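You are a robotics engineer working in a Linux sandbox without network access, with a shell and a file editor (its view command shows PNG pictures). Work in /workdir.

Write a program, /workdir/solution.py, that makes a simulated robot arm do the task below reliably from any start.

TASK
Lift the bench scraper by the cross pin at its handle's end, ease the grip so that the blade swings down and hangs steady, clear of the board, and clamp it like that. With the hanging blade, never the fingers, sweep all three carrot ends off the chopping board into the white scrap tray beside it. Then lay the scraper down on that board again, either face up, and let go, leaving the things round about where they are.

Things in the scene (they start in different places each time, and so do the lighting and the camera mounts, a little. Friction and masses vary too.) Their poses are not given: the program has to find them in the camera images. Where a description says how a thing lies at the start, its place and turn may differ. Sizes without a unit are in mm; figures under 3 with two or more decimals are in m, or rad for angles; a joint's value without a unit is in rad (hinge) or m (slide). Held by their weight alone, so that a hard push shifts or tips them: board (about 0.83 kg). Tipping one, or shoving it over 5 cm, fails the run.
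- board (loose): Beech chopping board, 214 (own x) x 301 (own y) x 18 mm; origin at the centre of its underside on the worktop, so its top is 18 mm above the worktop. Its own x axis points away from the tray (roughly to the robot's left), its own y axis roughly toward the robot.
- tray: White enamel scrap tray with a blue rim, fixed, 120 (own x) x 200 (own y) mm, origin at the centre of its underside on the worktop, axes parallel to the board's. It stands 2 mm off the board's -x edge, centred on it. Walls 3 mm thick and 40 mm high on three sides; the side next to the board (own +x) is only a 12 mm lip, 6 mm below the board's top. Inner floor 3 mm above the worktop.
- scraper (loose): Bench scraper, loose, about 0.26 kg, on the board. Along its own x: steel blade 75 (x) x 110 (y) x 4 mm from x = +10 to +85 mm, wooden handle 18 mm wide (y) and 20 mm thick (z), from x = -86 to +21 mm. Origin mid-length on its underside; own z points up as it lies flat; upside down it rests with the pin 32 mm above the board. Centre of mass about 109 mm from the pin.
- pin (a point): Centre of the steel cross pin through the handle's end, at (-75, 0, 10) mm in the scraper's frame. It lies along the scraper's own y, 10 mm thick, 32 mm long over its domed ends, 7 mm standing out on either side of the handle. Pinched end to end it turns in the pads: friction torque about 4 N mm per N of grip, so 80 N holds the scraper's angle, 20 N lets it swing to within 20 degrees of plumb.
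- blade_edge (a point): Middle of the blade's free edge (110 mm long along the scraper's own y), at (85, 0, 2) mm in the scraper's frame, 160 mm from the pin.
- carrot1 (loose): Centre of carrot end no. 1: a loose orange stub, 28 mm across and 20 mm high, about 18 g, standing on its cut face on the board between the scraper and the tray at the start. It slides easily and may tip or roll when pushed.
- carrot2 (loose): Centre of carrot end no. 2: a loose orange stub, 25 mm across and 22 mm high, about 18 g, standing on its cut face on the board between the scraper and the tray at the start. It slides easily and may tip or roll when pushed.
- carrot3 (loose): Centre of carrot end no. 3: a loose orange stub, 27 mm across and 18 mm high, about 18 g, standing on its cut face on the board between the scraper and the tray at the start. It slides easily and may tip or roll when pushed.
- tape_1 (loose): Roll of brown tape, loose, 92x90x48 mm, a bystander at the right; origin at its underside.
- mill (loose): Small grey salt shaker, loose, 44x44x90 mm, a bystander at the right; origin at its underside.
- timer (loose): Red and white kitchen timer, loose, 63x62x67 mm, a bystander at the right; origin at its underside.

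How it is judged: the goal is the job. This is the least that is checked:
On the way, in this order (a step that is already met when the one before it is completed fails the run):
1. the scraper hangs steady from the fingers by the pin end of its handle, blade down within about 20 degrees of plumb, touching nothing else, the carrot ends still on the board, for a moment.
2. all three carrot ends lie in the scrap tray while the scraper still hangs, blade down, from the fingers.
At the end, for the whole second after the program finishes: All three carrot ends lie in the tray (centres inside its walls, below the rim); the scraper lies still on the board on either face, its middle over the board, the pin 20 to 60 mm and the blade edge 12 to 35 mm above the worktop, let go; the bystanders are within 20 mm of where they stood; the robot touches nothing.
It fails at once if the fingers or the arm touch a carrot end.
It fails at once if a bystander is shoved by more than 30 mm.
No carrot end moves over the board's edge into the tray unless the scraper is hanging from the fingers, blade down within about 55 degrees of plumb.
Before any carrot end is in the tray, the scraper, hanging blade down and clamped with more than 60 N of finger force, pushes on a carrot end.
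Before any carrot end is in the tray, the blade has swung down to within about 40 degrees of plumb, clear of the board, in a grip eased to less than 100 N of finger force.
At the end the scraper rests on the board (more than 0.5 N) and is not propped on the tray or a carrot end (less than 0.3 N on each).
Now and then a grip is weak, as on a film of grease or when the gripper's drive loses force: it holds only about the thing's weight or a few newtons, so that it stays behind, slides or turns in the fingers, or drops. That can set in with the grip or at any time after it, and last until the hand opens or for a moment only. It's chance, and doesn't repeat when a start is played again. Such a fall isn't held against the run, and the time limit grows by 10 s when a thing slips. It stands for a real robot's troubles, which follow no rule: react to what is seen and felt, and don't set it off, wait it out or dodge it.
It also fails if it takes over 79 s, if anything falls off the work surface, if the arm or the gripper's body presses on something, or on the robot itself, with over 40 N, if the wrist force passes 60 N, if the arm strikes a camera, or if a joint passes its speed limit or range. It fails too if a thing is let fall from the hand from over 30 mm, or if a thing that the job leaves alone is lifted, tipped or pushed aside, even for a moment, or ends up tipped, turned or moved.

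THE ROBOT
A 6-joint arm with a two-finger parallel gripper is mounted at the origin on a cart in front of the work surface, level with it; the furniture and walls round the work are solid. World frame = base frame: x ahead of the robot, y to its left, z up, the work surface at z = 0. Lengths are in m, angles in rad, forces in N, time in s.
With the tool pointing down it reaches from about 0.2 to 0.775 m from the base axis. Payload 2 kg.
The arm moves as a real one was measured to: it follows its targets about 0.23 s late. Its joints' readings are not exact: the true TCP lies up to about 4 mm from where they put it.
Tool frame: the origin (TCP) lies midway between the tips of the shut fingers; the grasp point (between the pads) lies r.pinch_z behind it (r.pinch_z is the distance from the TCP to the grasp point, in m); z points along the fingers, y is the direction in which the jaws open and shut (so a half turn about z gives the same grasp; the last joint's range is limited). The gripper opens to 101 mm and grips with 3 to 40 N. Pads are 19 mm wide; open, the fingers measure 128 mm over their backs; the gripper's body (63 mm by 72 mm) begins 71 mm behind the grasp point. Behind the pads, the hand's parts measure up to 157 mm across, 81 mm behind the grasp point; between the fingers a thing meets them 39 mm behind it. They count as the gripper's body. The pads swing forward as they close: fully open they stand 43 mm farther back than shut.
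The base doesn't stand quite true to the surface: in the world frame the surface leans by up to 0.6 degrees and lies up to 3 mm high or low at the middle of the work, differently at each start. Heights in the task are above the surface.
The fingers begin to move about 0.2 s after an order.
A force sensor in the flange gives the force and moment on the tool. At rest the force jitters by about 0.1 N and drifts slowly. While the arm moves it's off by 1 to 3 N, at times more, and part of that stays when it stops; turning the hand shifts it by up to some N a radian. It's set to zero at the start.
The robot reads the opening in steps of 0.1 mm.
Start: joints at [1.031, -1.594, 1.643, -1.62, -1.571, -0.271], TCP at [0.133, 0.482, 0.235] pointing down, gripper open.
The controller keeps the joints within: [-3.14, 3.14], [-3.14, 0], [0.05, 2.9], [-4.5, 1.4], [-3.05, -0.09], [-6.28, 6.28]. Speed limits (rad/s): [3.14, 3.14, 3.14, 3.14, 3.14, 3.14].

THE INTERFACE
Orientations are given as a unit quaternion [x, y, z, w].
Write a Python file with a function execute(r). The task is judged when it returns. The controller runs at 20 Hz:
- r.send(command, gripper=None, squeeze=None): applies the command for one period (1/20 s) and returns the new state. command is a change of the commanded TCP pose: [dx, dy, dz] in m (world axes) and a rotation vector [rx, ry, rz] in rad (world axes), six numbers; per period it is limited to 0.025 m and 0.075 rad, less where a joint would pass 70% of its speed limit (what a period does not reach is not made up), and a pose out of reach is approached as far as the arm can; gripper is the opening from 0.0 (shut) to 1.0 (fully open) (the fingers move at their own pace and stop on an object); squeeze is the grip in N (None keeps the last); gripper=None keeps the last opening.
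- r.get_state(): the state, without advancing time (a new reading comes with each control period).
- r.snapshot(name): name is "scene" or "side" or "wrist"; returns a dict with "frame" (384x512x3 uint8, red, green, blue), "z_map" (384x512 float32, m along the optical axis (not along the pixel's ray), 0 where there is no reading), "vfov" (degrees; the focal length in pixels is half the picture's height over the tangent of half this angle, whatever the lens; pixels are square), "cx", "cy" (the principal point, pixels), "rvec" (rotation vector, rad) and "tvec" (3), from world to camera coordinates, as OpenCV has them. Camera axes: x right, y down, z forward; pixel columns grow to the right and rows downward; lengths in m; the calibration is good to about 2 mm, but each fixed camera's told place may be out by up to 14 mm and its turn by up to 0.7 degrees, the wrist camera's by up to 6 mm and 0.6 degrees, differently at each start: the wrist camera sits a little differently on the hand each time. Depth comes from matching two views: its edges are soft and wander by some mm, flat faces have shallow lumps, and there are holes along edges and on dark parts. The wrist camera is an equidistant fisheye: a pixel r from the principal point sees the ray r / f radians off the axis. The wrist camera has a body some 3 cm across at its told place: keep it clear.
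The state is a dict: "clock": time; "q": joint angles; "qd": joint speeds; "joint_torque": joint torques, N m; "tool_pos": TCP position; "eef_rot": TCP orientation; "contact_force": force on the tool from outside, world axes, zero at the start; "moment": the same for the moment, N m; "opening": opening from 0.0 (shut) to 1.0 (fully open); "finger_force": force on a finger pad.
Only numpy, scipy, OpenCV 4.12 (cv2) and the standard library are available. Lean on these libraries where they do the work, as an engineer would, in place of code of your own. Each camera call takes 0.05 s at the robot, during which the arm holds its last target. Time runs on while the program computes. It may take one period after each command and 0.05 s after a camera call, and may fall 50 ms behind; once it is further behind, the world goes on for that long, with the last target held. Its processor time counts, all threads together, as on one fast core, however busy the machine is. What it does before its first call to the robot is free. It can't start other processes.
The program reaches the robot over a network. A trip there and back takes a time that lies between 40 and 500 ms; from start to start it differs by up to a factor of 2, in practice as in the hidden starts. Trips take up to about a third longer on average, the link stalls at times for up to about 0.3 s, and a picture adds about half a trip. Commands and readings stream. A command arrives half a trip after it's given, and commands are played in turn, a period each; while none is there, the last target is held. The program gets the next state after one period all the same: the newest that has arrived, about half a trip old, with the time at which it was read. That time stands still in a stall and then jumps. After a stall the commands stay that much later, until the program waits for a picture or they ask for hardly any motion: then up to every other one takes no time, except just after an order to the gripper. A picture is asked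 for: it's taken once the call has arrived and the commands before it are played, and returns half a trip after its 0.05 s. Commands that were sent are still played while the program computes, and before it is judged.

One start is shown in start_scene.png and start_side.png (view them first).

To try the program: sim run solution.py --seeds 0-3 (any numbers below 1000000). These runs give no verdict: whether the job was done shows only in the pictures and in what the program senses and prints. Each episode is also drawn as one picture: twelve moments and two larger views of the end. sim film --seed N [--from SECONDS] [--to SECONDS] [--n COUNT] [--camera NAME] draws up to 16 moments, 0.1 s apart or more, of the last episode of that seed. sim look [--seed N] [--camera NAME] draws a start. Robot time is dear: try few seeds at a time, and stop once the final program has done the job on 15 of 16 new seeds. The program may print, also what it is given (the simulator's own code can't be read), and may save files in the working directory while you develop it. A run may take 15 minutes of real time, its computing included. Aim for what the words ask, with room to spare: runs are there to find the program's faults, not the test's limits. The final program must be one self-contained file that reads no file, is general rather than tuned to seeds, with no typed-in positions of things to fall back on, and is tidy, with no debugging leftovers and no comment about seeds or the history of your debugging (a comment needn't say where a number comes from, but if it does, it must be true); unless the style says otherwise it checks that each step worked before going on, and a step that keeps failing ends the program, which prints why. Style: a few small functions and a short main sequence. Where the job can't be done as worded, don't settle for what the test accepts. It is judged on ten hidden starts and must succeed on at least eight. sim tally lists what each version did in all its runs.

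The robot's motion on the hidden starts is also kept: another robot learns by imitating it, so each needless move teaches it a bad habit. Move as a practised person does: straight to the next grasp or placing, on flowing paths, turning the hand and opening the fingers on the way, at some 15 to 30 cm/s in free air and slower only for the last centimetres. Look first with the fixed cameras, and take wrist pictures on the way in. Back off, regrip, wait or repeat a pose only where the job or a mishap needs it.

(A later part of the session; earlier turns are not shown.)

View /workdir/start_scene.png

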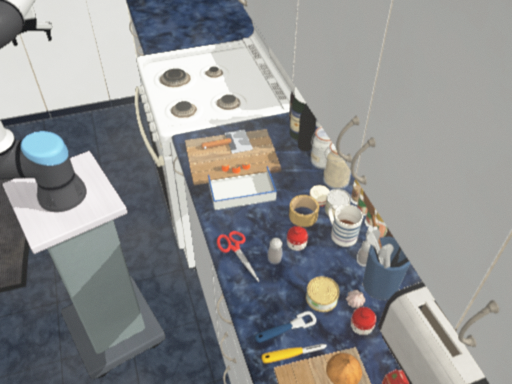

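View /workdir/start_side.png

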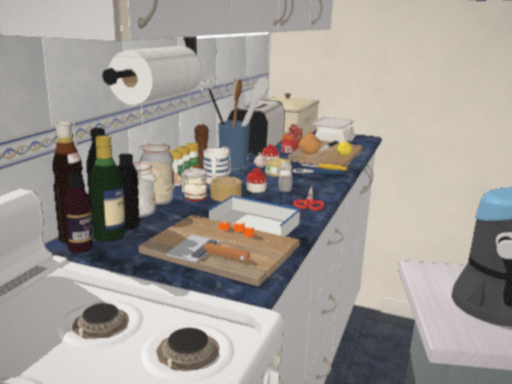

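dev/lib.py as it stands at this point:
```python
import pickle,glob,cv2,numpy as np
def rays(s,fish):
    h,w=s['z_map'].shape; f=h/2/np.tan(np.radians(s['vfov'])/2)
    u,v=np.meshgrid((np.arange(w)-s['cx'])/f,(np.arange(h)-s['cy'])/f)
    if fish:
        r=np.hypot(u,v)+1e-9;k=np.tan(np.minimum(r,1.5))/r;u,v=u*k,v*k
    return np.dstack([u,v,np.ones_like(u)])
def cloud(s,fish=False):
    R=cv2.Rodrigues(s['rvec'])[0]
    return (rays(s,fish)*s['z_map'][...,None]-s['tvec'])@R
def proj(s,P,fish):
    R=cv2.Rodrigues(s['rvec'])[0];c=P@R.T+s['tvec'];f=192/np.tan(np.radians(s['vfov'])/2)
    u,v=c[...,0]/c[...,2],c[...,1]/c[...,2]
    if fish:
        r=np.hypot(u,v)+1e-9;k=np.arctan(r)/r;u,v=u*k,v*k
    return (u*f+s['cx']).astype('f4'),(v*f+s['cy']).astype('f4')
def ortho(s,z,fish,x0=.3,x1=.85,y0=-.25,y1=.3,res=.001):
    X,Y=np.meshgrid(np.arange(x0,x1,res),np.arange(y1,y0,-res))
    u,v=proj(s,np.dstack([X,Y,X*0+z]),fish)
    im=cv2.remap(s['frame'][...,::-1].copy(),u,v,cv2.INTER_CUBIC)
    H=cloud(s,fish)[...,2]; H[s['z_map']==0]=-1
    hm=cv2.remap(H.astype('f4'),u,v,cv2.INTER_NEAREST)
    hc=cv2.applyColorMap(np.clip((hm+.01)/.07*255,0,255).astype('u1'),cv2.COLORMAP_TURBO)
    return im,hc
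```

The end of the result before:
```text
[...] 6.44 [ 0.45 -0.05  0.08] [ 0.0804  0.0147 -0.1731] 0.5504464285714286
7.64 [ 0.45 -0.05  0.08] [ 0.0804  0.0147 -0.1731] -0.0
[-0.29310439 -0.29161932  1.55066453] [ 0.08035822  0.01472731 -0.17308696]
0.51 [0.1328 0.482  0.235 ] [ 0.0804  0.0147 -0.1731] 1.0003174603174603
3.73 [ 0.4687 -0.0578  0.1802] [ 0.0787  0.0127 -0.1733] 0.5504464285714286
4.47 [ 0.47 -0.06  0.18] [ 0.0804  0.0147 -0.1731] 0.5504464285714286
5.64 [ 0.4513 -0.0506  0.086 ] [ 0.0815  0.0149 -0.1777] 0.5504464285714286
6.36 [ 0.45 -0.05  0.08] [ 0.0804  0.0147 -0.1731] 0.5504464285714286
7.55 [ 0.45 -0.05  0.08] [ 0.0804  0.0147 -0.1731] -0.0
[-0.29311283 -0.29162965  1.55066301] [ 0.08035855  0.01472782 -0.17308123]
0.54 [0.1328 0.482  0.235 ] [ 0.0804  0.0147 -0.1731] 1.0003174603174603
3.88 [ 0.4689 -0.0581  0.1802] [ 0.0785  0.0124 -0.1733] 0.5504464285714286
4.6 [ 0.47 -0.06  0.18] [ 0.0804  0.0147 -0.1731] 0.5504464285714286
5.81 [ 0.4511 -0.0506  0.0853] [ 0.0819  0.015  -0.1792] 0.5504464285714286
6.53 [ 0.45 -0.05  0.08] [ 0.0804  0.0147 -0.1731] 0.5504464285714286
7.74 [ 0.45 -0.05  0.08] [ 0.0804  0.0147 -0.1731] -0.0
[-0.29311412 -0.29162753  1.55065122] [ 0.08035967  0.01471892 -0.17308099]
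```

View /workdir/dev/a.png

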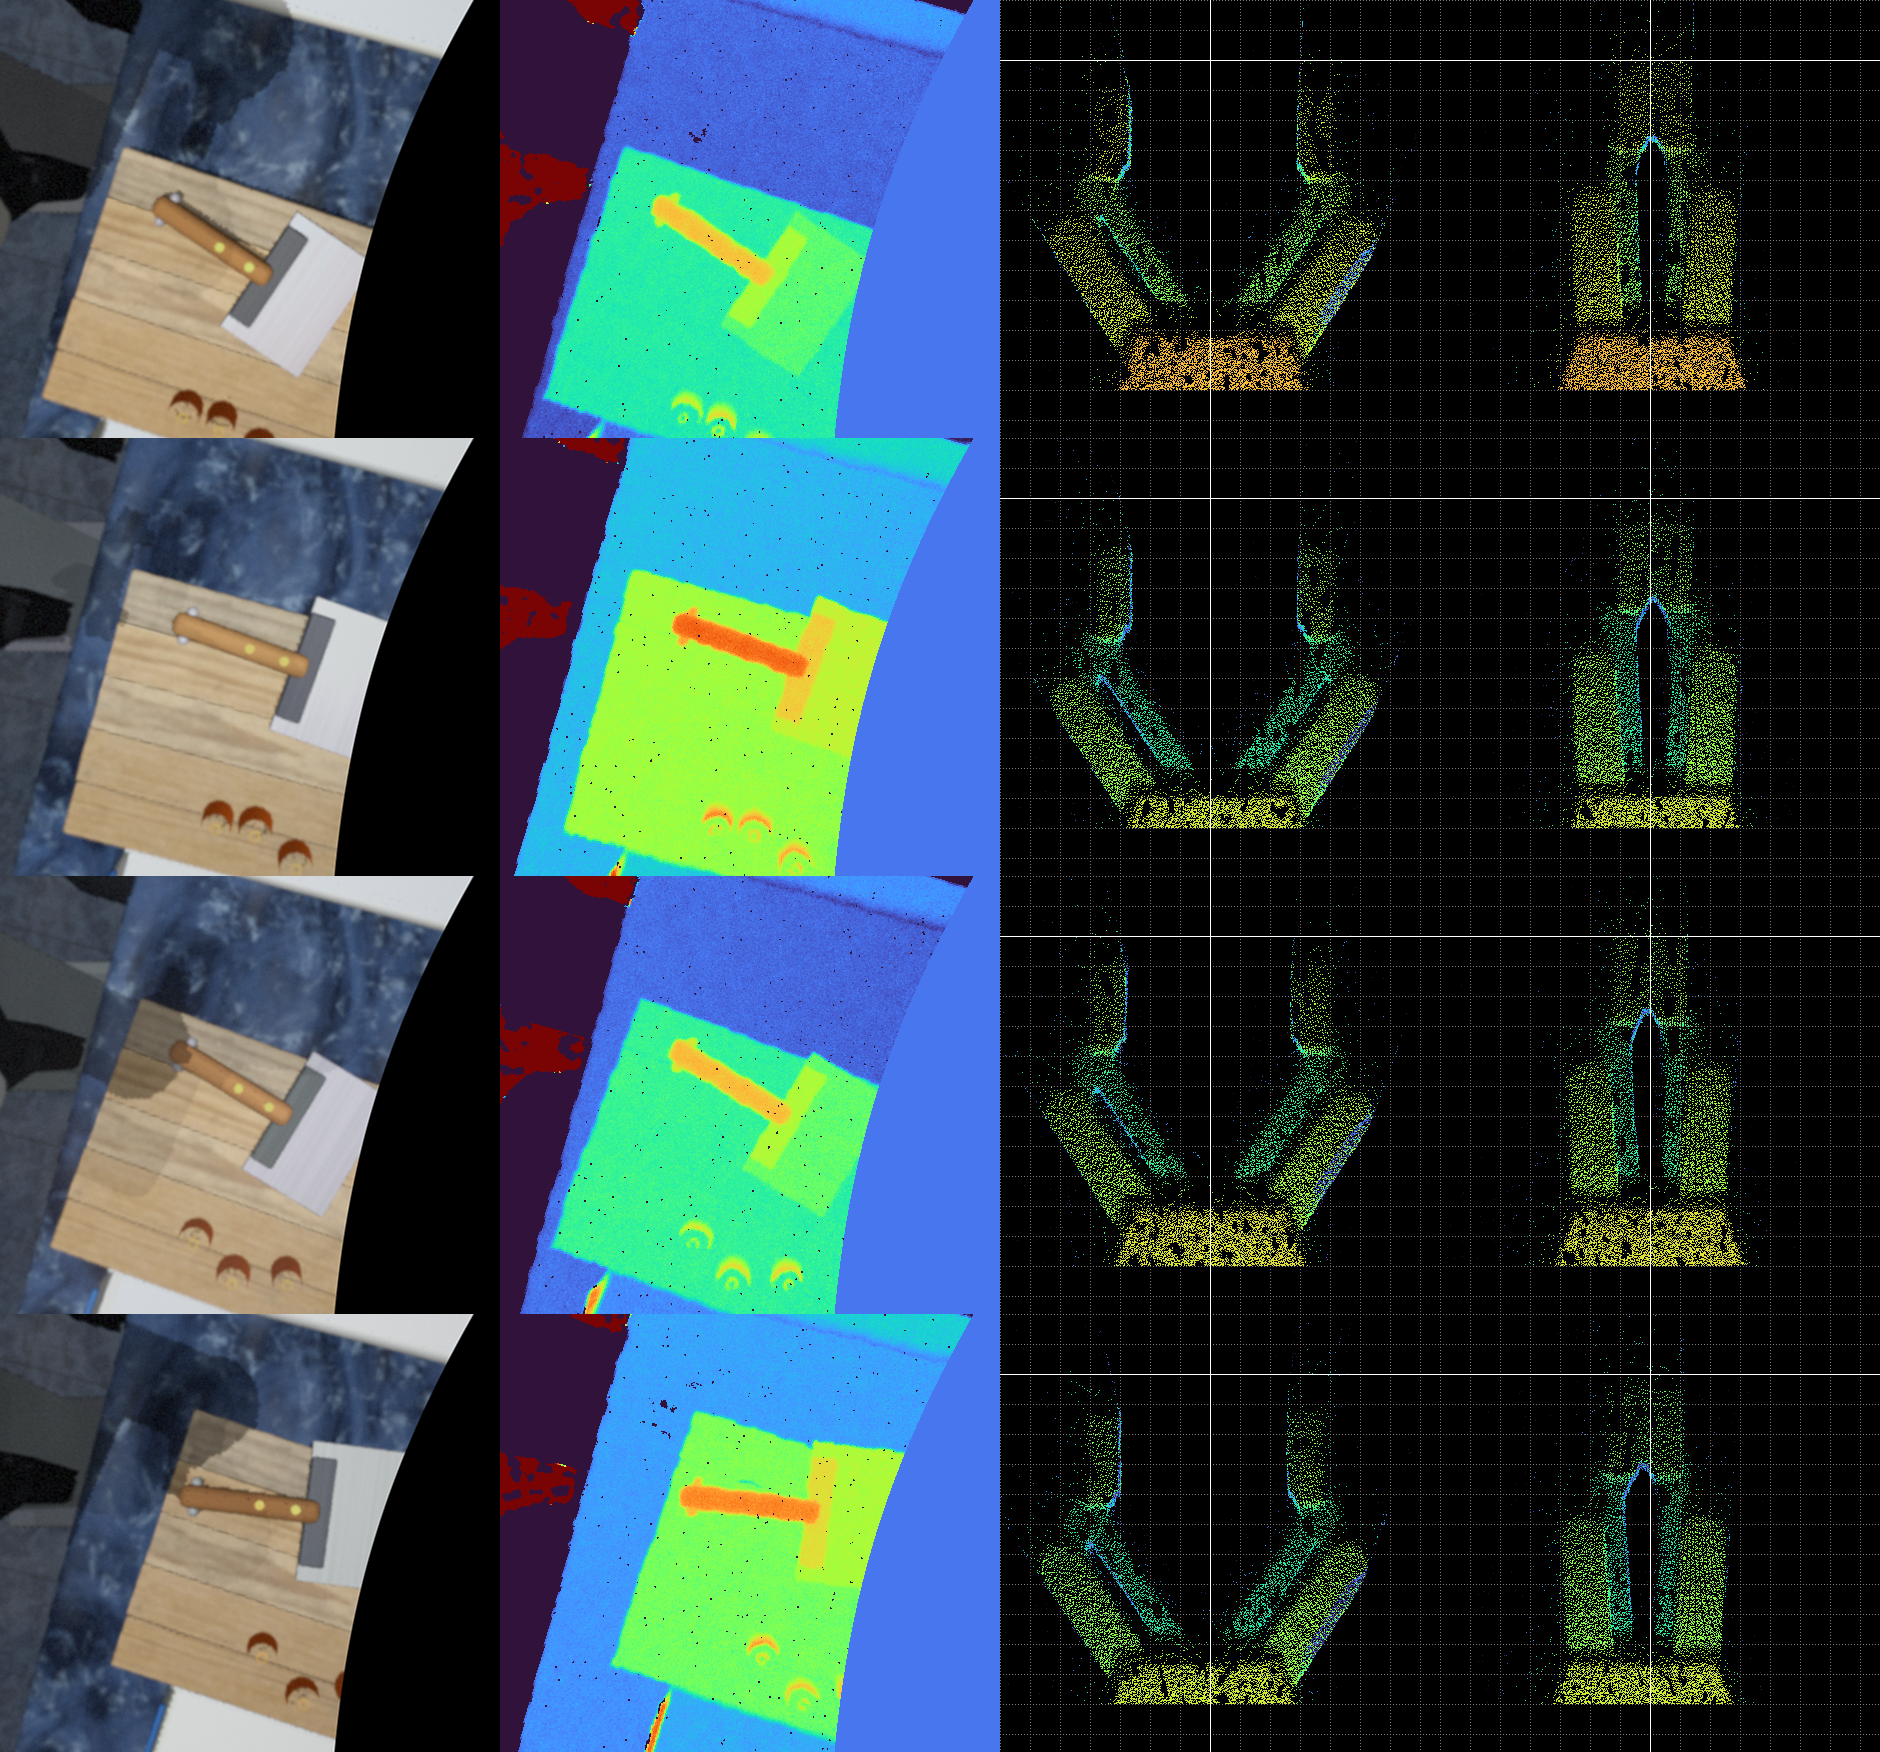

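```bash
cd /workdir/dev; cat > v4.py <<'E'
from lib import *
from scipy.spatial.transform import Rotation as Ro
MR=Ro.from_rotvec([-0.29311,-0.29163,1.55066]).as_matrix();MP=np.array([0.08036,0.01473,-0.17309])
np.set_printoptions(precision=1,suppress=True,linewidth=200)
ims=[]
for f in sorted(glob.glob('d_*.pkl')):
    d=pickle.load(open(f,'rb'));S=d['shots'];print()
    for k in (2,3,4,5,6,7):
        s=S[k];ry=rays(s,1);z=s['z_map'];P=(ry*z[...,None])@MR.T+MP
        ok=z>0;x,y,zz=P.transpose(2,0,1)
        w={2:.101,7:0}.get(k,.0556);dr={2:.043,7:0}.get(k,.009)
        body=ok&(abs(y)<.02)&(zz<-.103)&(zz>-.12)&(x>0.005)&(x<.04)
        pad=ok&(abs(abs(y)-w/2-.006)<.005)&(zz<-dr-.008)&(zz>-dr-.024)&(abs(x-.01)<.012)
        out=[np.median(x[body]),np.median(x[pad&(y>0)]),np.median(x[pad&(y<0)])]
        xf=np.median(x[pad])
        D=ry@MR.T;Q=MP+D*((xf-MP[0])/D[...,0])[...,None]
        near=ok&(zz<.018-dr)&(abs(x)<.03)&(abs(y)<.08)
        dark=(s['frame'].max(2)<30)
        for sg in(1,-1):
            m=near&(abs(sg*Q[...,1]-w/2-.006)<.004)&(Q[...,2]<.02)&(Q[...,2]>-.08)
            out.append(np.sort(Q[...,2][m])[-5])
        m=near&(Q[...,2]<out[-1]-.003)&(Q[...,2]>out[-1]-.02)
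        out+= [(np.percentile(Q[...,1][m],1)+np.percentile(Q[...,1][m],99))/2,np.percentile(Q[...,1][m],99)-np.percentile(Q[...,1][m],1)]
        m=near&(abs(Q[...,1]-out[5])<.008)&(x>.01)&(zz<-.08); Qb=MP+D*((out[0]-MP[0])/D[...,0])[...,None]
        out.append(np.sort(Qb[...,2][m])[-10])
        W=cloud(s,1);hsv=cv2.cvtColor(s['frame'],cv2.COLOR_RGB2HSV)
        m=ok&(hsv[...,0]>10)&(hsv[...,0]<25)&(hsv[...,1]>50)&(abs(W[...,2]-.018)<.02)
        pl=''
        if k>2:
            B=W[m]
            for it in range(4):
                A=np.c_[B[:,:2]-[.47,-.1],np.ones(len(B))];c=np.linalg.lstsq(A,B[:,2],rcond=None)[0];e=A@c-B[:,2];B=B[abs(e)<max(.0015,2*e.std())]
            pl=(c*1000,round(e.std()*1000,2))
        print(k,np.array(out)*1000,pl)
    s=S[6];ims.append(np.hstack([cv2.resize((s['frame'][170:290,150:350,::-1]/255.)**.5*255,None,fx=4,fy=4,interpolation=0),cv2.resize(cv2.applyColorMap(((s['z_map'][170:290,150:350]-.1)/.2*255).clip(0,255).astype('u1'),cv2.COLORMAP_TURBO),None,fx=4,fy=4,interpolation=0)]))
cv2.imwrite('a.png',np.vstack(ims[:3]))
E
python3 v4.py
```

View /workdir/dev/a.png

```text

2 [ 16.6  12.1  13.2 -42.5 -41.7   1.2 124.  -92.9] 
3 [ 16.6  12.1  13.2  -9.3  -9.5   1.3  79.3 -92.4] (array([ 1.5,  5.5, 15.6]), np.float64(0.74))
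4 [ 16.6  12.2  13.   -9.2  -9.4   1.3  79.7 -92.5] (array([ 1.7,  5.4, 15.6]), np.float64(0.74))
5 [ 16.6  12.6  13.2  -9.8  -8.4   1.5  79.4 -92.8] (array([ 2.2,  5. , 15.8]), np.float64(0.68))
6 [ 16.6  11.7  13.2 -10.8  -7.9   1.2  80.  -92.5] (array([ 2. ,  4.9, 15.9]), np.float64(0.67))
7 [ 16.6  12.4  12.7   0.8   2.5   1.8  25.4 -91.8] (array([ 2. ,  4.7, 15.8]), np.float64(0.67))

2 [  13.1    8.8    9.   -48.7  -49.5    2.2  123.4 -100.2] 
3 [ 13.1   8.7   9.2 -17.2 -14.8   2.   79.2 -99.8] (array([-6.6,  5.1, 25. ]), np.float64(0.68))
4 [ 13.1   8.9   8.9 -17.1 -16.1   2.   79.5 -99.8] (array([-6.4,  5.1, 25.1]), np.float64(0.69))
5 [ 13.1   8.9   9.2 -16.1 -16.5   1.8  79.5 -99.9] (array([-6.7,  4.9, 25.1]), np.float64(0.65))
6 [ 13.1   8.7   9.1 -15.8 -14.8   2.   80.  -99.8] (array([-7. ,  4.4, 25.1]), np.float64(0.65))
7 [ 13.1   8.5   8.9  -6.2  -7.8   2.   25.  -99.6] (array([-6.8,  4.7, 25.1]), np.float64(0.65))

2 [ 13.7  10.2   9.3 -41.6 -42.2   0.3 123.  -91.6] 
3 [ 13.7   9.9   9.6  -8.7  -9.1   0.1  79.1 -91.6] (array([-5.7,  0.6, 16.7]), np.float64(0.74))
4 [ 13.7  10.    9.5  -8.5  -8.9   0.1  79.4 -91.2] (array([-5.8,  0.6, 16.7]), np.float64(0.73))
5 [ 13.7   9.8   9.5  -8.4  -8.7  -0.1  79.5 -91.2] (array([-5.9,  0.1, 16.4]), np.float64(0.66))
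6 [ 13.7  10.    9.6  -8.8  -9.1   0.2  79.6 -91.2] (array([-5.9,  0.1, 16.5]), np.float64(0.66))
7 [ 13.8   9.4   9.2   0.4   2.1   0.1  25.3 -91.3] (array([-6. ,  0.1, 16.5]), np.float64(0.66))

2 [ 12.9   9.2   7.1 -44.8 -46.   -1.7 124.7 -97.5] 
3 [ 12.9   8.9   7.5 -12.7 -13.2  -1.7  79.6 -97.1] (array([ 0.9,  6.9, 21.7]), np.float64(0.71))
4 [ 12.9   8.9   7.3 -12.8 -13.3  -1.7  79.5 -97.5] (array([ 0.6,  6.9, 21.8]), np.float64(0.71))
5 [ 12.9   8.8   7.6 -13.  -12.1  -1.5  79.3 -97.2] (array([ 0.6,  7. , 21.9]), np.float64(0.66))
6 [ 12.9   9.    7.7 -11.7 -12.2  -1.6  79.8 -97.1] (array([ 0.5,  7.3, 22. ]), np.float64(0.66))
7 [ 12.9   8.2   7.7  -4.8  -3.3  -1.6  25.5 -97. ] (array([ 0.6,  7. , 21.9]), np.float64(0.66))
[ WARN:0@6.216] global loadsave.cpp:1063 imwrite_ Unsupported depth image for selected encoder is fallbacked to CV_8U.
```

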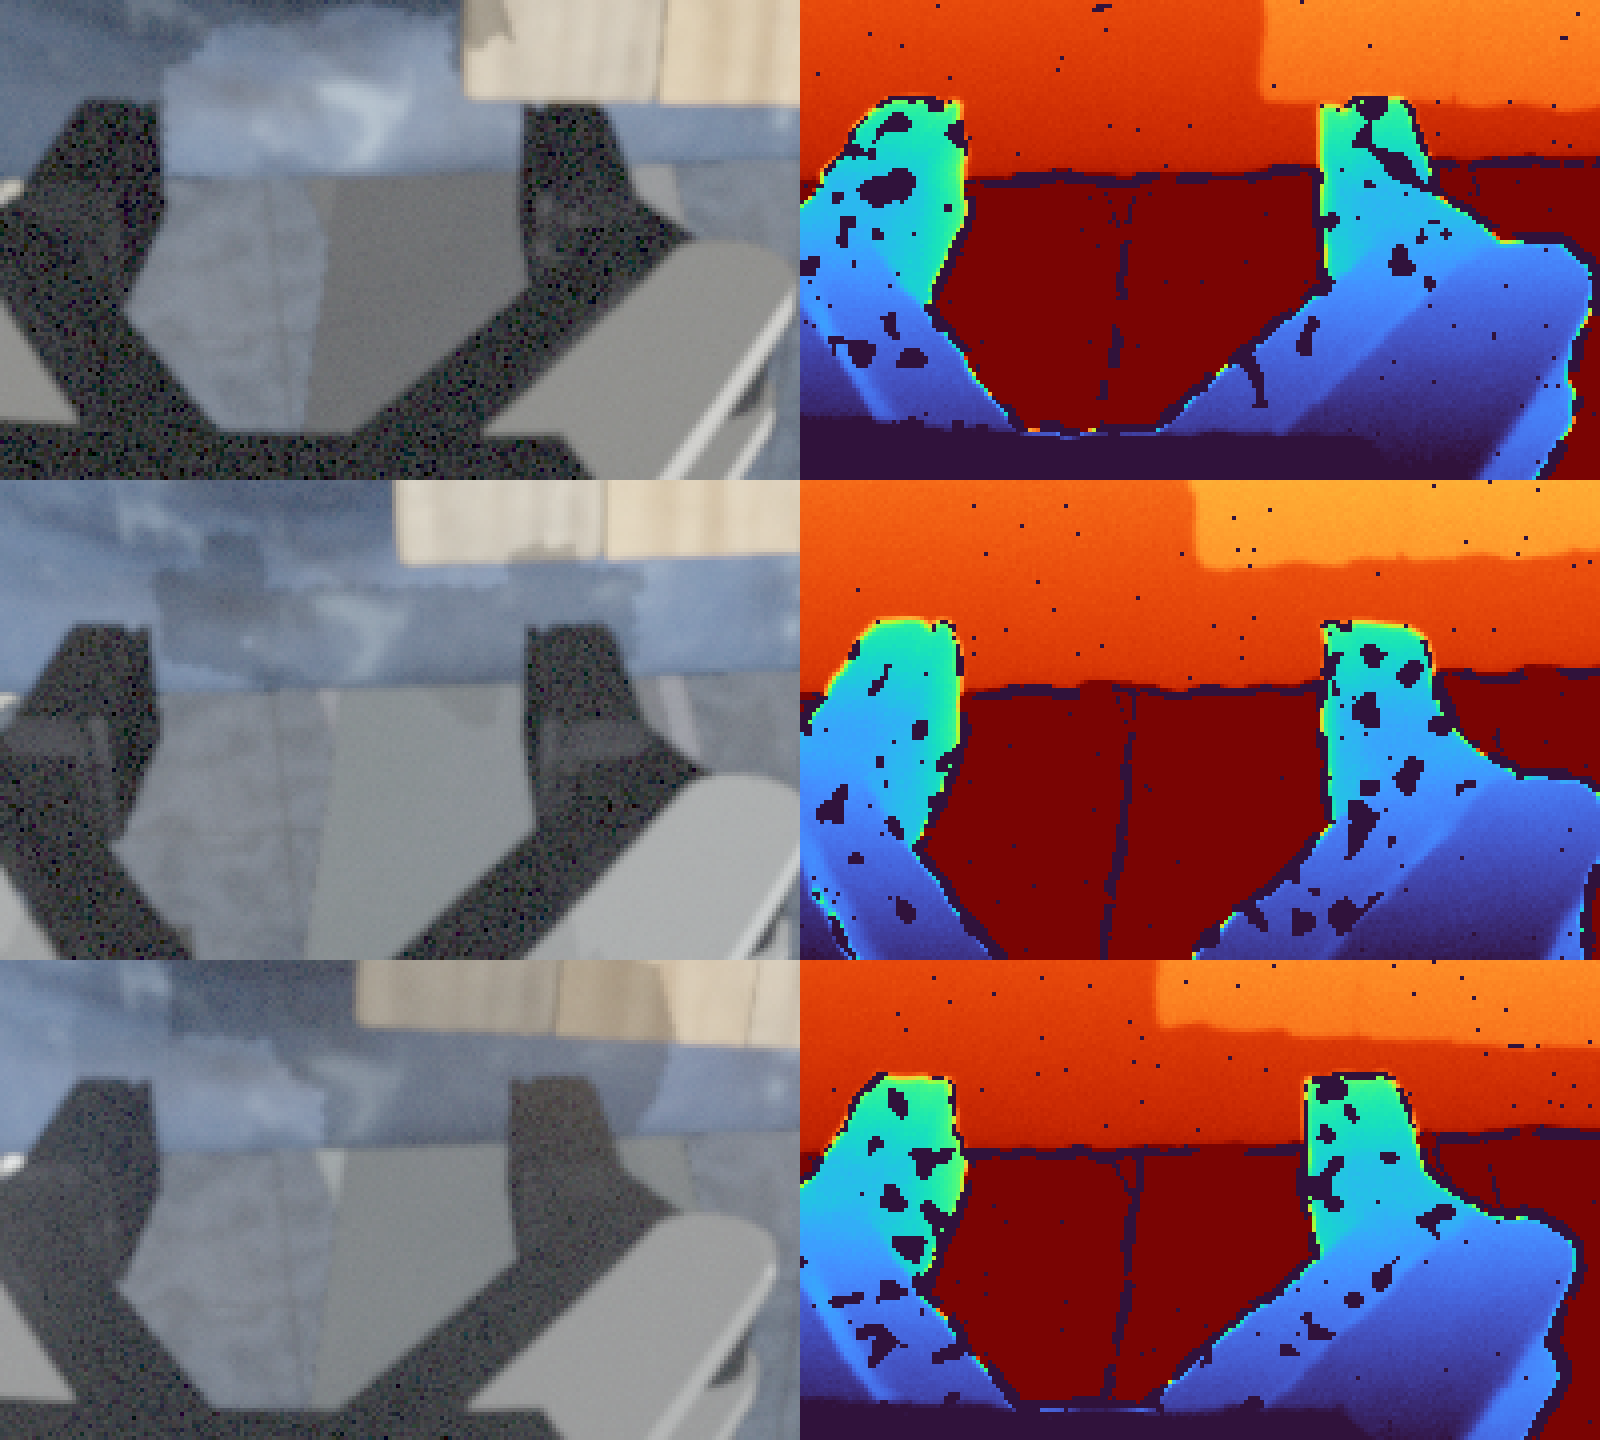

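```bash
cd /workdir/dev; cat > v5.py <<'E'
from lib import *
rows=[]
for f in sorted(glob.glob('d_*.pkl')):
    d=pickle.load(open(f,'rb'));S=d['shots'];row=[]
    for s,sl in ((S[4],np.s_[0:200,200:480]),(S[0],np.s_[170:310,120:316])):
        fr=cv2.resize(s['frame'][sl],(420,300),interpolation=0);hsv=cv2.cvtColor(cv2.GaussianBlur(s['frame'],(3,3),0).astype('f4')/255,cv2.COLOR_RGB2HSV)[sl]
        hsv=cv2.resize(hsv,(420,300),interpolation=0)
        h=cv2.applyColorMap((hsv[...,0]/50*255).clip(0,255).astype('u1'),cv2.COLORMAP_TURBO);h[hsv[...,1]<.2]=0
        row.append(np.vstack([np.hstack([fr[...,::-1],h]),np.hstack([cv2.applyColorMap((hsv[...,1]*255).astype('u1'),cv2.COLORMAP_TURBO),cv2.applyColorMap(((cv2.resize(cloud(s,s is S[4])[sl][...,2],(420,300),interpolation=0)+.02)/.08*255).clip(0,255).astype('u1'),cv2.COLORMAP_TURBO)])]))
    rows.append(np.hstack(row))
cv2.imwrite('a.png',np.vstack(rows[1:]))
E
python3 v5.py
```

View /workdir/dev/a.png

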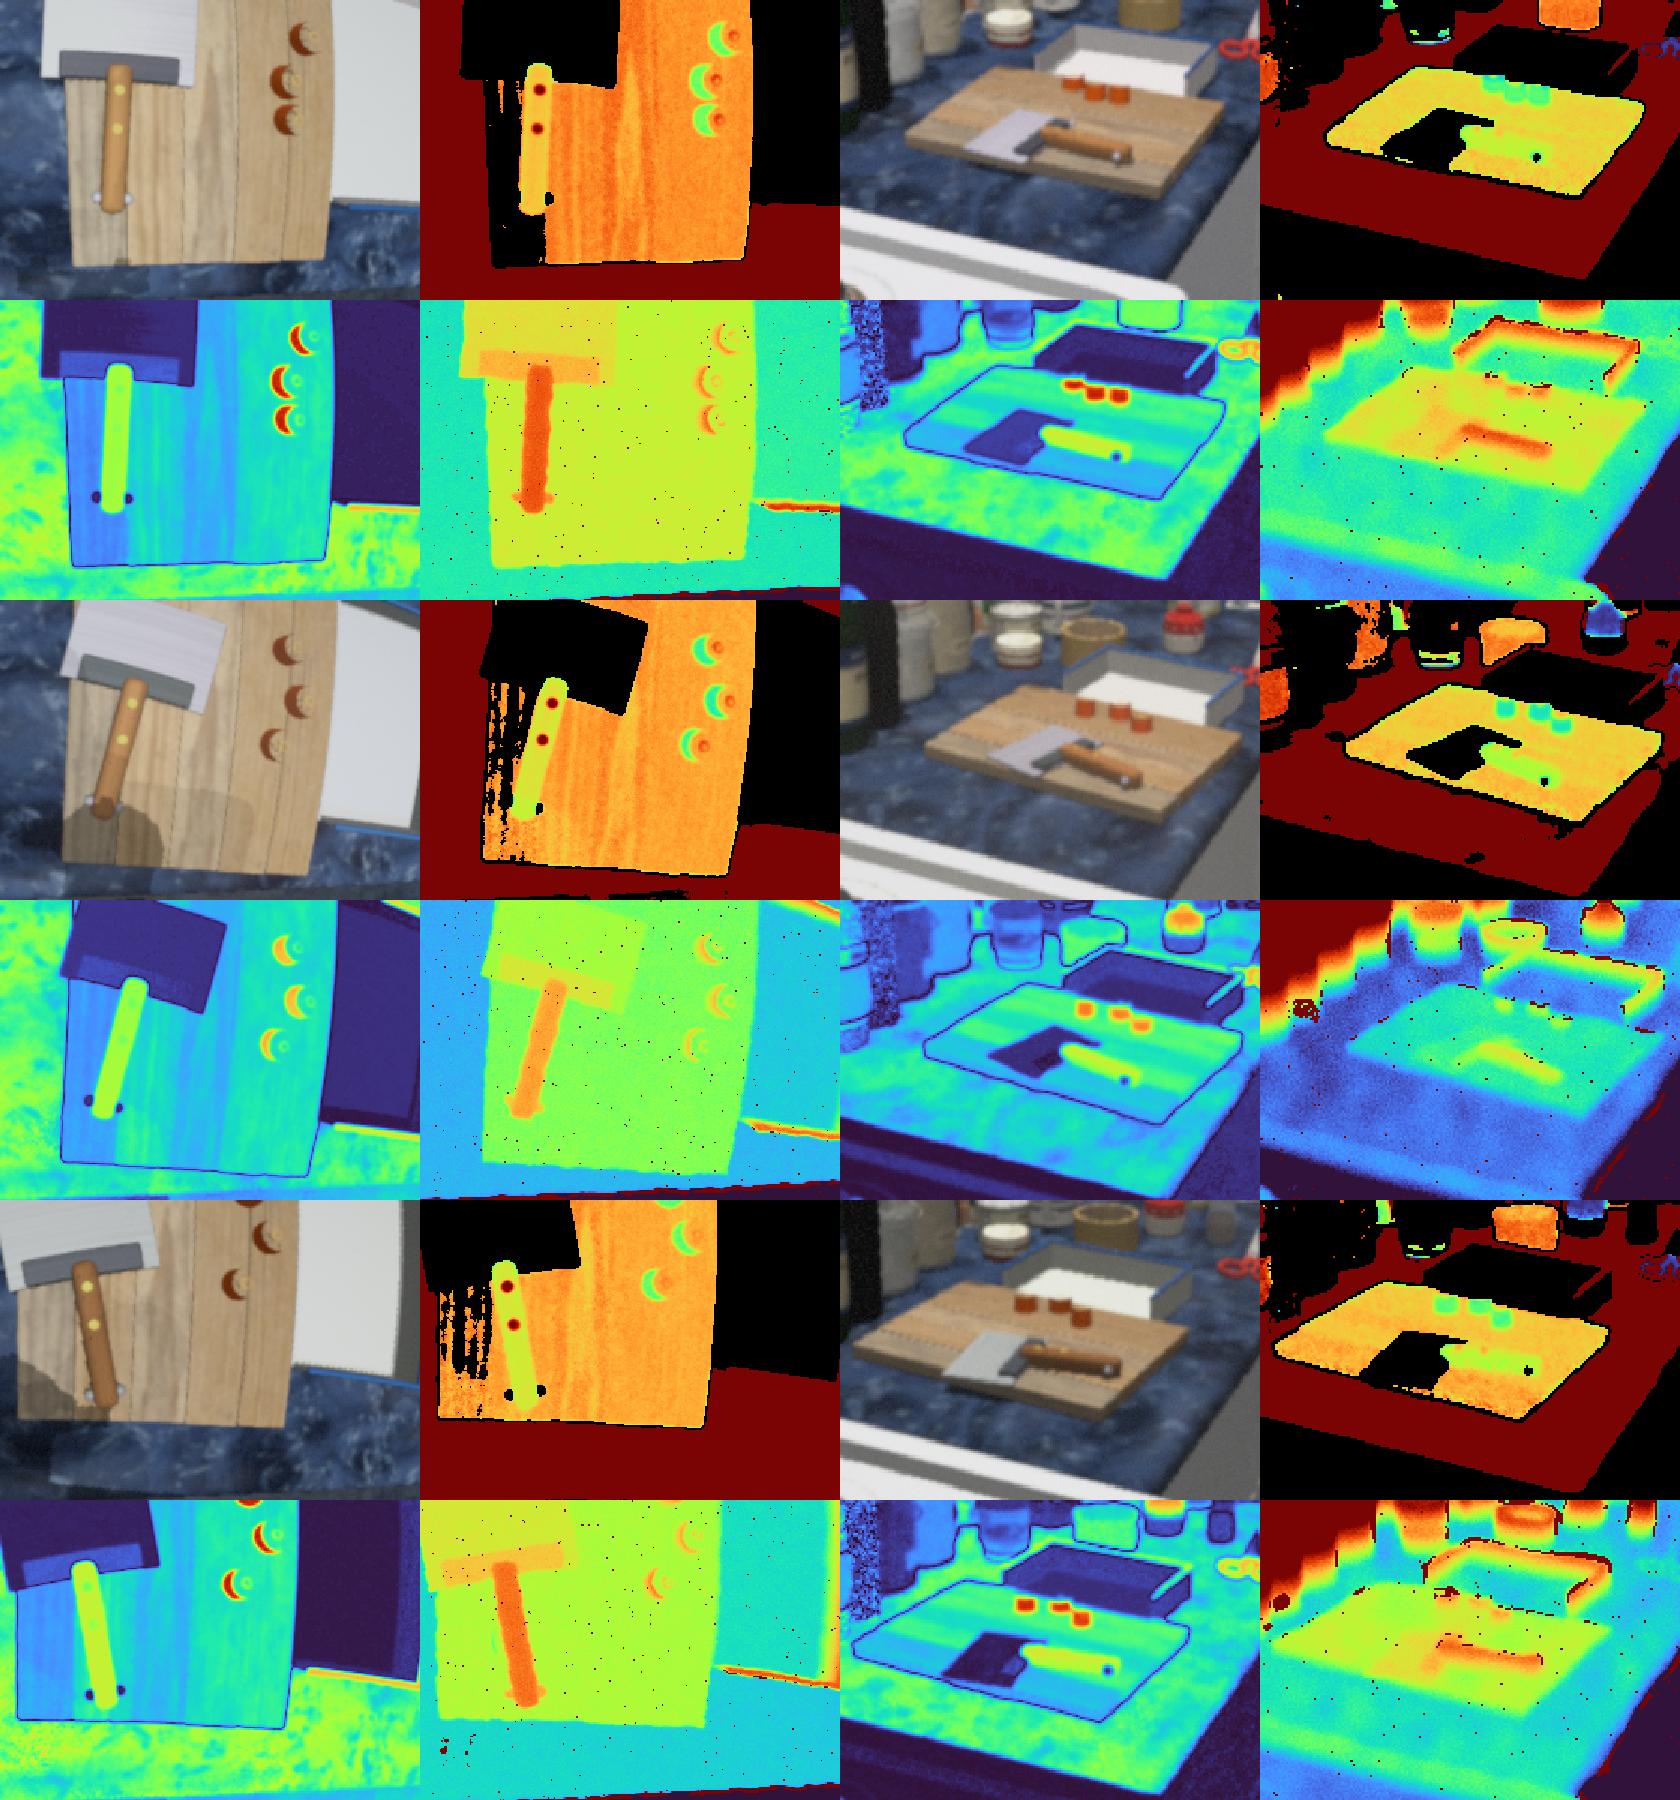

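```bash
cd /workdir/dev; cat > per.py <<'E'
from functools import lru_cache

import cv2
import numpy as np
from scipy.spatial.transform import Rotation

BOARD_HALF = np.array([0.107, 0.1505])
BOARD_TOP = 0.018
CAMERA_ROT = Rotation.from_rotvec([-0.29311, -0.29163, 1.55066]).as_matrix()
CAMERA_POS = np.array([0.08036, 0.01473, -0.17309])
HOUSING_FACE_X, HOUSING_EDGE_Z = 0.0137, -0.0925

class Failure(Exception): pass

@lru_cache
def pixel_rays(shape, vfov, cx, cy, fisheye):
    f = shape[0] / 2 / np.tan(np.radians(vfov) / 2)
    u, v = np.meshgrid((np.arange(shape[1]) - cx) / f, (np.arange(shape[0]) - cy) / f)
    scale = np.tan(np.hypot(u, v)) / np.hypot(u, v) if fisheye else 1.0
    return np.dstack([u * scale, v * scale, np.ones(shape)]).astype(np.float32)

def mount_error(points, rays):
    x, y, z = points.transpose(2, 0, 1)
    housing = (abs(y) < 0.02) & (abs(z + 0.112) < 0.008) & (abs(x - HOUSING_FACE_X) < 0.012)
    face_x = np.median(x[housing])
    links = (abs(z + 0.06) < 0.02) & (abs(x - face_x) < 0.004) & (abs(y) < 0.075)
    mid_y = np.mean(np.percentile(y[links], [2, 98]))
    edge = (abs(y - mid_y) < 0.008) & (z < -0.08) & (x > 0.01) & (x<0.04)
    slope = rays[edge][:, 2] / rays[edge][:, 0]
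    edge_z = np.sort(CAMERA_POS[2] + slope * (face_x - CAMERA_POS[0]))[-10]
    return np.array([face_x - HOUSING_FACE_X, mid_y, edge_z - HOUSING_EDGE_Z])

class View:
    def __init__(self, shot, wrist):
        depth = shot["z_map"]
        rays = pixel_rays(depth.shape, shot["vfov"], shot["cx"], shot["cy"], wrist)
        points = rays * np.where(depth > 0, depth, np.nan)[..., None]
        if wrist:
            self.in_tool = points @ CAMERA_ROT.T + CAMERA_POS
            self.err=error = mount_error(self.in_tool, rays @ CAMERA_ROT.T)
            self.in_tool -= error
            points = points - error @ CAMERA_ROT
        self.points = (points - shot["tvec"]) @ cv2.Rodrigues(shot["rvec"])[0]
        rgb = cv2.GaussianBlur(shot["frame"].astype(np.float32), (3, 3), 0) + 1
        hue, saturation, value = cv2.split(cv2.cvtColor(rgb, cv2.COLOR_RGB2HSV))
        self.warm = (hue < 60) & (saturation > 0.2) & (value > 35)
        self.redness = np.log(rgb[..., 0] / rgb[..., 1])

def blobs(mask, least):
    count, labels, stats, _ = cv2.connectedComponentsWithStats(mask.astype(np.uint8))
    order = 1 + np.argsort(-stats[1:, cv2.CC_STAT_AREA])
    return [labels == i for i in order if stats[i, cv2.CC_STAT_AREA] >= least]

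class Board:
    def __init__(self, view):
        p = view.points
        low = (abs(p[..., 2] - BOARD_TOP) < 0.04) & (np.hypot(p[..., 0], p[..., 1]) < 0.85)
        found = blobs(view.warm & low, 1500)
        if not found:
            raise Failure("the board is not in view")
        wood = p[found[0]]
        rows = np.c_[wood[:, :2], np.ones(len(wood))]
        flat = np.ones(len(wood), bool)
        for band in (0.008, 0.005, 0.003, 0.003):
            plane = np.linalg.lstsq(rows[flat], wood[flat, 2], rcond=None)[0]
            flat = abs(rows @ plane - wood[:, 2]) < band
        top = wood[flat, :2]
        turn = np.radians(cv2.minAreaRect(top.astype(np.float32))[2])
        self.yaw = (turn + np.pi / 4) % (np.pi / 2) + np.pi / 4
        self.axes = Rotation.from_euler("z", self.yaw).as_matrix()
        self.axes[2, :2] = plane[:2] @ self.axes[:2, :2]
        x, y = (top @ self.axes[:2, :2]).T
        centre = self.axes[:2, :2] @ [np.percentile(x, 0.3) + BOARD_HALF[0], np.percentile(y, 99.7) - BOARD_HALF[1]]
        self.origin = np.r_[centre, plane @ np.r_[centre, 1]]
        self.redness = np.median(view.redness[found[0]])
        self.dbg=(np.ptp(x),np.ptp(y))
    def to_world(self, p):
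        return self.origin + np.asarray(p) @ self.axes.T
    def from_world(self, p):
        return (p - self.origin) @ np.linalg.inv(self.axes).T

def find_carrots(view, board):
    p = board.from_world(view.points)
    x,y,z=p.transpose(2,0,1)
    m = view.warm & (view.redness > board.redness + 0.3) & (abs(x)<.12)&(abs(y)<.16)&(abs(z)<.04)
    out=[]
    for b in blobs(m,15):
        q=p[b]; out.append(np.r_[np.median(q[:,0]),np.percentile(q[:,1],[2,98]),np.median(q[:,2]),len(q)/1000,np.median(view.redness[b])-board.redness])
    return out

def find_scraper(view, board):
    p = board.from_world(view.points)
    raised = (p[..., 2] > 0.009) & (p[..., 2] < 0.08) & (abs(p[..., :2]) < BOARD_HALF + 0.1).all(2)
    for blob in blobs(view.warm & raised, 60):
        q = view.points[blob]
        mid = q.mean(0); axis=np.linalg.svd(q-mid,full_matrices=False)[2][0]
        if axis[0]<0: axis=-axis
        t=(q-mid)@axis; lo,hi=np.percentile(t,[.5,99.5]); side=np.cross([0,0,1],axis); w=np.percentile((q-mid)@side,[2,98])
        print('   blob',len(q),(np.r_[hi-lo,w,np.percentile(p[blob][:,2],[50,90])]*1000).round(1),np.degrees(np.arctan2(axis[1],axis[0])-board.yaw+np.pi/2).round(1),(board.from_world(mid+axis*(lo+.011))*1000).round(1),np.median(view.redness[blob])-board.redness)
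E
cat > t.py <<'E'
from per import *
import pickle,glob,time
np.set_printoptions(precision=1,suppress=True,linewidth=200)
for f in sorted(glob.glob('d_*.pkl'))+sorted(glob.glob('old/d_*.pkl')):
    d=pickle.load(open(f,'rb'));print()
    for s,w in ([(d['shots'][0],0),(d['shots'][3],1),(d['shots'][5],1)] if 'shots' in d else [(d['side'],0)]):
        t=time.time();v=View(s,w);b=Board(v);t=time.time()-t
        print(w,round(t,3),b.origin*1000,np.degrees(b.yaw).round(1),np.array(b.dbg)*1000,v.err*1000 if w else '')
        find_scraper(v,b)
        print('    ',*[c*1000 for c in sorted(find_carrots(v,b),key=lambda c:c[1])])
E
python3 t.py
```

```text

0 0.151 [ 536.1 -205.5   16.1] 72.6 [223.  303.3] 
   blob 439 [ 68.2 -13.    7.3  53.4  74.6] 79.9 [ 100.5 -231.3   52.1] -0.10558379
   blob 285 [108.1 -20.2   7.2  16.3  20. ] -16.4 [67.5 95.8 15.4] 0.16933653
     [-82.4 -35.4 -13.7   5.7  41.  523.3] [-71.9   2.2  20.    6.9  46.  526.1] [-70.6  27.4  48.    4.9  38.  531.1]
1 0.196 [ 536.4 -212.9   15.2] 72.1 [215.2 246.6] [2.9 0.5 0.1]
   blob 1539 [105.1 -10.    8.   19.2  20.7] -16.0 [70.9 98.3 18.4] 0.17024292
   blob 128 [22.3 -9.6  4.8 14.1 17.7] 4.3 [-68.1   9.7  13.9] 0.6255583
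   blob 113 [24.  -9.   4.3 13.7 16.9] 16.0 [-80.5 -22.9  13.4] 0.6573715
   blob 75 [23.6 -6.8  3.1 11.9 14.6] 1.7 [-67.8  39.2  12.2] 0.50597894
     [-78.  -35.6 -14.2  10.3 150.  675.5] [-65.4   0.2  19.5  12.6 138.  670. ] [-66.   27.2  49.1   9.  110.  622.7]
1 0.194 [ 536.  -212.3   15.1] 72.2 [215.3 211. ] [ 2.9  0.6 -0.3]
   blob 2878 [104.5 -10.5   7.7  19.2  20.6] -16.2 [71.  97.3 18.5] 0.17298482
   blob 209 [ 22.3 -10.    4.3  14.5  18.8] 9.8 [-68.7   9.4  14.5] 0.70834553
   blob 196 [ 23.7 -10.7   4.2  14.1  17.1] 14.4 [-80.7 -23.7  13.8] 0.7173164
   blob 149 [23.6 -7.9  4.2 12.4 14.9] 2.5 [-67.9  39.4  12.4] 0.70628595
     [-78.7 -36.5 -13.9  10.1 322.  717.5] [-66.7  -0.8  19.7  10.6 305.  714.6] [-66.3  27.2  49.7   9.3 250.  709.1]

0 0.067 [ 551.2 -183.5   25.5] 73.9 [222.9 300.2] 
   blob 389 [68.8 -7.4  4.8 52.4 73.7] 75.8 [  95.3 -222.1   33. ] -0.11521094
   blob 325 [103.1 -25.4  10.   15.9  19.5] -5.3 [76.2 93.3 15.1] 0.16075626
     [-59.4 -36.   44.8   7.1 189.  565.5]
1 0.142 [ 559.  -193.    16.7] 75.6 [192.5 219. ] [-0.6  2.8 -7.3]
   blob 1671 [104.2  -9.1   8.3  19.2  20.7] -5.4 [74.5 93.9 18.5] 0.12560025
   blob 114 [25.1 -8.9  4.3 13.  16.4] 14.7 [-55.3  11.7  13. ] 0.6003634
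   blob 110 [20.8 -7.7  4.1 13.3 17.1] 5.6 [-57.2  37.1  13.5] 0.59694993
   blob 89 [24.4 -7.8  4.4 11.8 13.9] 23.1 [-72.6 -23.3  11.8] 0.59015
     [-70.  -36.7 -15.8   9.6 127.  613.9] [-52.3  -2.6  20.7  10.3 160.  642.6] [-55.3  26.9  47.7  10.2 151.  616.9]
1 0.141 [ 558.7 -193.3   16.7] 75.3 [192.6 183. ] [-0.6  2.4 -7.4]
   blob 3221 [104.   -9.2   8.   19.2  20.5] -5.1 [73.9 93.6 18.6] 0.12921074
   blob 247 [ 22.5 -10.4   4.4  14.8  19.1] 11.1 [-57.3  39.3  14.8] 0.6958951
   blob 215 [23.9 -9.1  4.6 13.6 17.1] 17.3 [-55.1  10.9  13.6] 0.6980137
   blob 62 [12.6 -3.5  2.  12.  14.5] 84.8 [-73.3 -18.8  11.9] 0.70499706
     [-74.6 -21.8 -15.8   8.2 115.  702. ] [-53.2  -3.8  20.    9.6 360.  696.1] [-55.6  26.1  48.2  11.5 343.  696.1]

0 0.055 [ 550.2 -199.8    7.5] 69.5 [218.3 299.5] 
   blob 414 [ 78.2 -10.2   6.2  51.7  74. ] 81.5 [ 104.5 -221.2   31.1] -0.10928895
   blob 307 [105.7 -23.1  10.7  16.   19.5] -10.8 [72.6 97.9 15.1] 0.15224949
     [-54.9 -42.5 -24.2   7.5  54.  494.3] [-65.6  -1.6  52.7   7.4 103.  487.9]
1 0.106 [ 549.1 -195.2   17.2] 70.1 [212.2 241.6] [0.  1.7 0.9]
   blob 1570 [103.5  -9.3   8.1  19.1  20.5] -11.4 [74.6 98.9 18.4] 0.1452318
   blob 111 [22.  -8.3  3.9 13.6 17.4] 30.4 [-54.9 -28.6  14. ] 0.44465
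   blob 104 [25.4 -8.5  4.4 12.5 15.8] 18.0 [-68.4  10.7  12.7] 0.4371975
     [-51.8 -39.7 -21.3  11.9 120.  459.7] [-65.3  -3.6  18.6  10.6 126.  452.2] [-46.4  34.5  54.5   9.5  75.  417.2]
1 0.13 [ 548.9 -195.2   17. ] 70.5 [213.9 203.9] [0.  1.1 1. ]
   blob 3005 [104.5  -9.4   8.1  19.2  20.6] -11.9 [75.  98.3 18.7] 0.14564487
   blob 222 [24.9 -9.4  4.4 13.6 17.3] 24.2 [-69.5  12.   13.6] 0.4807903
   blob 147 [20.6 -5.4  2.4 14.4 18.7] 62.1 [-58.9 -24.4  14.4] 0.5112088
   blob 144 [23.4 -7.4  3.4 12.4 14.9] 3.2 [-49.5  45.6  12.4] 0.44959095
     [-55.  -32.6 -21.1  10.4 217.  513.1] [-66.   -3.4  19.4  10.  308.  489.9] [-47.6  33.7  56.1   8.9 223.  471.7]

0 0.046 [ 600.1 -164.5   22.3] 72.0 [218.8 300.9] 
   blob 438 [65.  -8.3  3.9 53.3 74.5] 73.1 [  75.8 -182.6   71.5] -0.12018308
   blob 330 [102.3 -26.7   9.2  15.5  19. ] 12.5 [ 39.9 125.8  14.7] 0.16791165
   blob 97 [ 48.4 -19.9   7.3  70.   74.3] 51.3 [ 162.  -204.2   69.1] 0.024039477
     [-56.3 -42.6 -21.    7.9  52.  572.4] [-58.9  -3.   50.9   7.3 103.  519.7]
1 0.1 [ 598.4 -172.4   16.8] 71.8 [212.3 187.8] [-0.8  2.2 -4.5]
   blob 1668 [105.3  -8.8   8.6  19.3  20.8] 11.3 [ 40.4 127.3  18.6] 0.18521063
   blob 104 [22.1 -7.3  3.5 13.9 17.2] 20.8 [-49.4  44.7  13.7] 0.5747165
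   blob 65 [20.6 -5.5  2.7 12.  14.4] 15.0 [-72.    3.2  12. ] 0.56371534
     [-63.5 -24.1 -21.2   7.7  41.  613.3] [-70.9  -6.   13.2   8.4 113.  587. ] [-47.2  34.2  53.1  11.1 115.  611.8]
1 0.116 [ 598.6 -171.9   16.7] 72.2 [213.9 149.4] [-0.8  1.5 -4.8]
   blob 3162 [105.   -8.8   8.3  19.4  20.7] 10.6 [ 40.8 126.1  18.8] 0.18808855
   blob 239 [23.4 -7.9  3.6 14.6 18.9] 25.8 [-50.3  45.8  14.5] 0.6995329
     [-81.1  11.4  14.2   6.6  64.  654.9] [-48.1  33.8  53.6  12.  306.  700.2]

0 0.057 [ 531.2 -205.5    6.9] 69.6 [220.4 302.3] 
   blob 428 [ 79.3 -13.2   7.2  49.4  70.7] 83.7 [ 115.5 -229.2   31.8] -0.11201997
   blob 295 [102.6 -23.2   8.6  14.8  18.1] 7.3 [ 56.7 123.8  13.8] 0.18391225
   blob 92 [59.9 -7.6  7.1 18.4 24.2] 2.2 [-199.3 -122.5   17. ] -0.012443885
     [-60.4 -36.7   1.    7.7 102.  597.9] [-53.3  24.4  49.4   9.1  72.  542.6]

0 0.048 [ 565.9 -133.3   29.3] 75.4 [216.7 301.4] 
   blob 424 [ 81.5 -12.6   8.5  51.8  72.7] 85.9 [   5.1 -227.1   40.8] -0.10724698
   blob 323 [102.9 -22.2   7.5  16.5  20. ] -9.3 [ 66.6 119.7  16. ] 0.15268555
   blob 61 [63.3 -9.6  9.2 10.9 13. ] -22.1 [-62.1  35.4  10.7] 0.4243093
     [-57.9 -39.4 -22.2   6.8  64.  555.3] [-64.4  -2.3  47.4   6.8 123.  544.2]

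0 0.039 [ 556.7 -109.5   14.5] 79.2 [239.2 301.4] 
   blob 377 [106.2 -22.2   8.8  15.5  19.2] -5.4 [ 63.1 100.2  15.4] 0.21653669
   blob 278 [62.5 -2.   1.2 50.3 73. ] 83.6 [ -12.3 -243.6   30. ] -0.109106936
     [-61.  -52.4 -30.9   7.2  69.  582.5] [-67.7  -5.8  16.5   6.3  55.  575.1] [-75.1  25.8  45.    7.7  59.  594.2]

0 0.041 [ 551.7 -206.6    5.8] 70.2 [226.7 300.5] 
   blob 407 [78.4 -7.8  5.4 53.9 74.3] 86.6 [ 128.9 -226.1   25.1] -0.10839509
   blob 277 [108.1 -22.3   9.4  15.9  19.9] -17.1 [ 83.6 115.6  15.6] 0.17474318
   blob 136 [ 70.6 -10.   10.7  19.2  26.7] 0.9 [-196.8 -120.    17.2] -0.0041196644
   blob 91 [ 71.9 -17.3   9.9  12.1  15.5] -23.1 [-54.6  40.8  12.4] 0.58011764
     [-71.8 -46.3 -19.8   5.6  52.  551.2] [-59.4  -5.9  50.6   9.1 147.  576.8]
```

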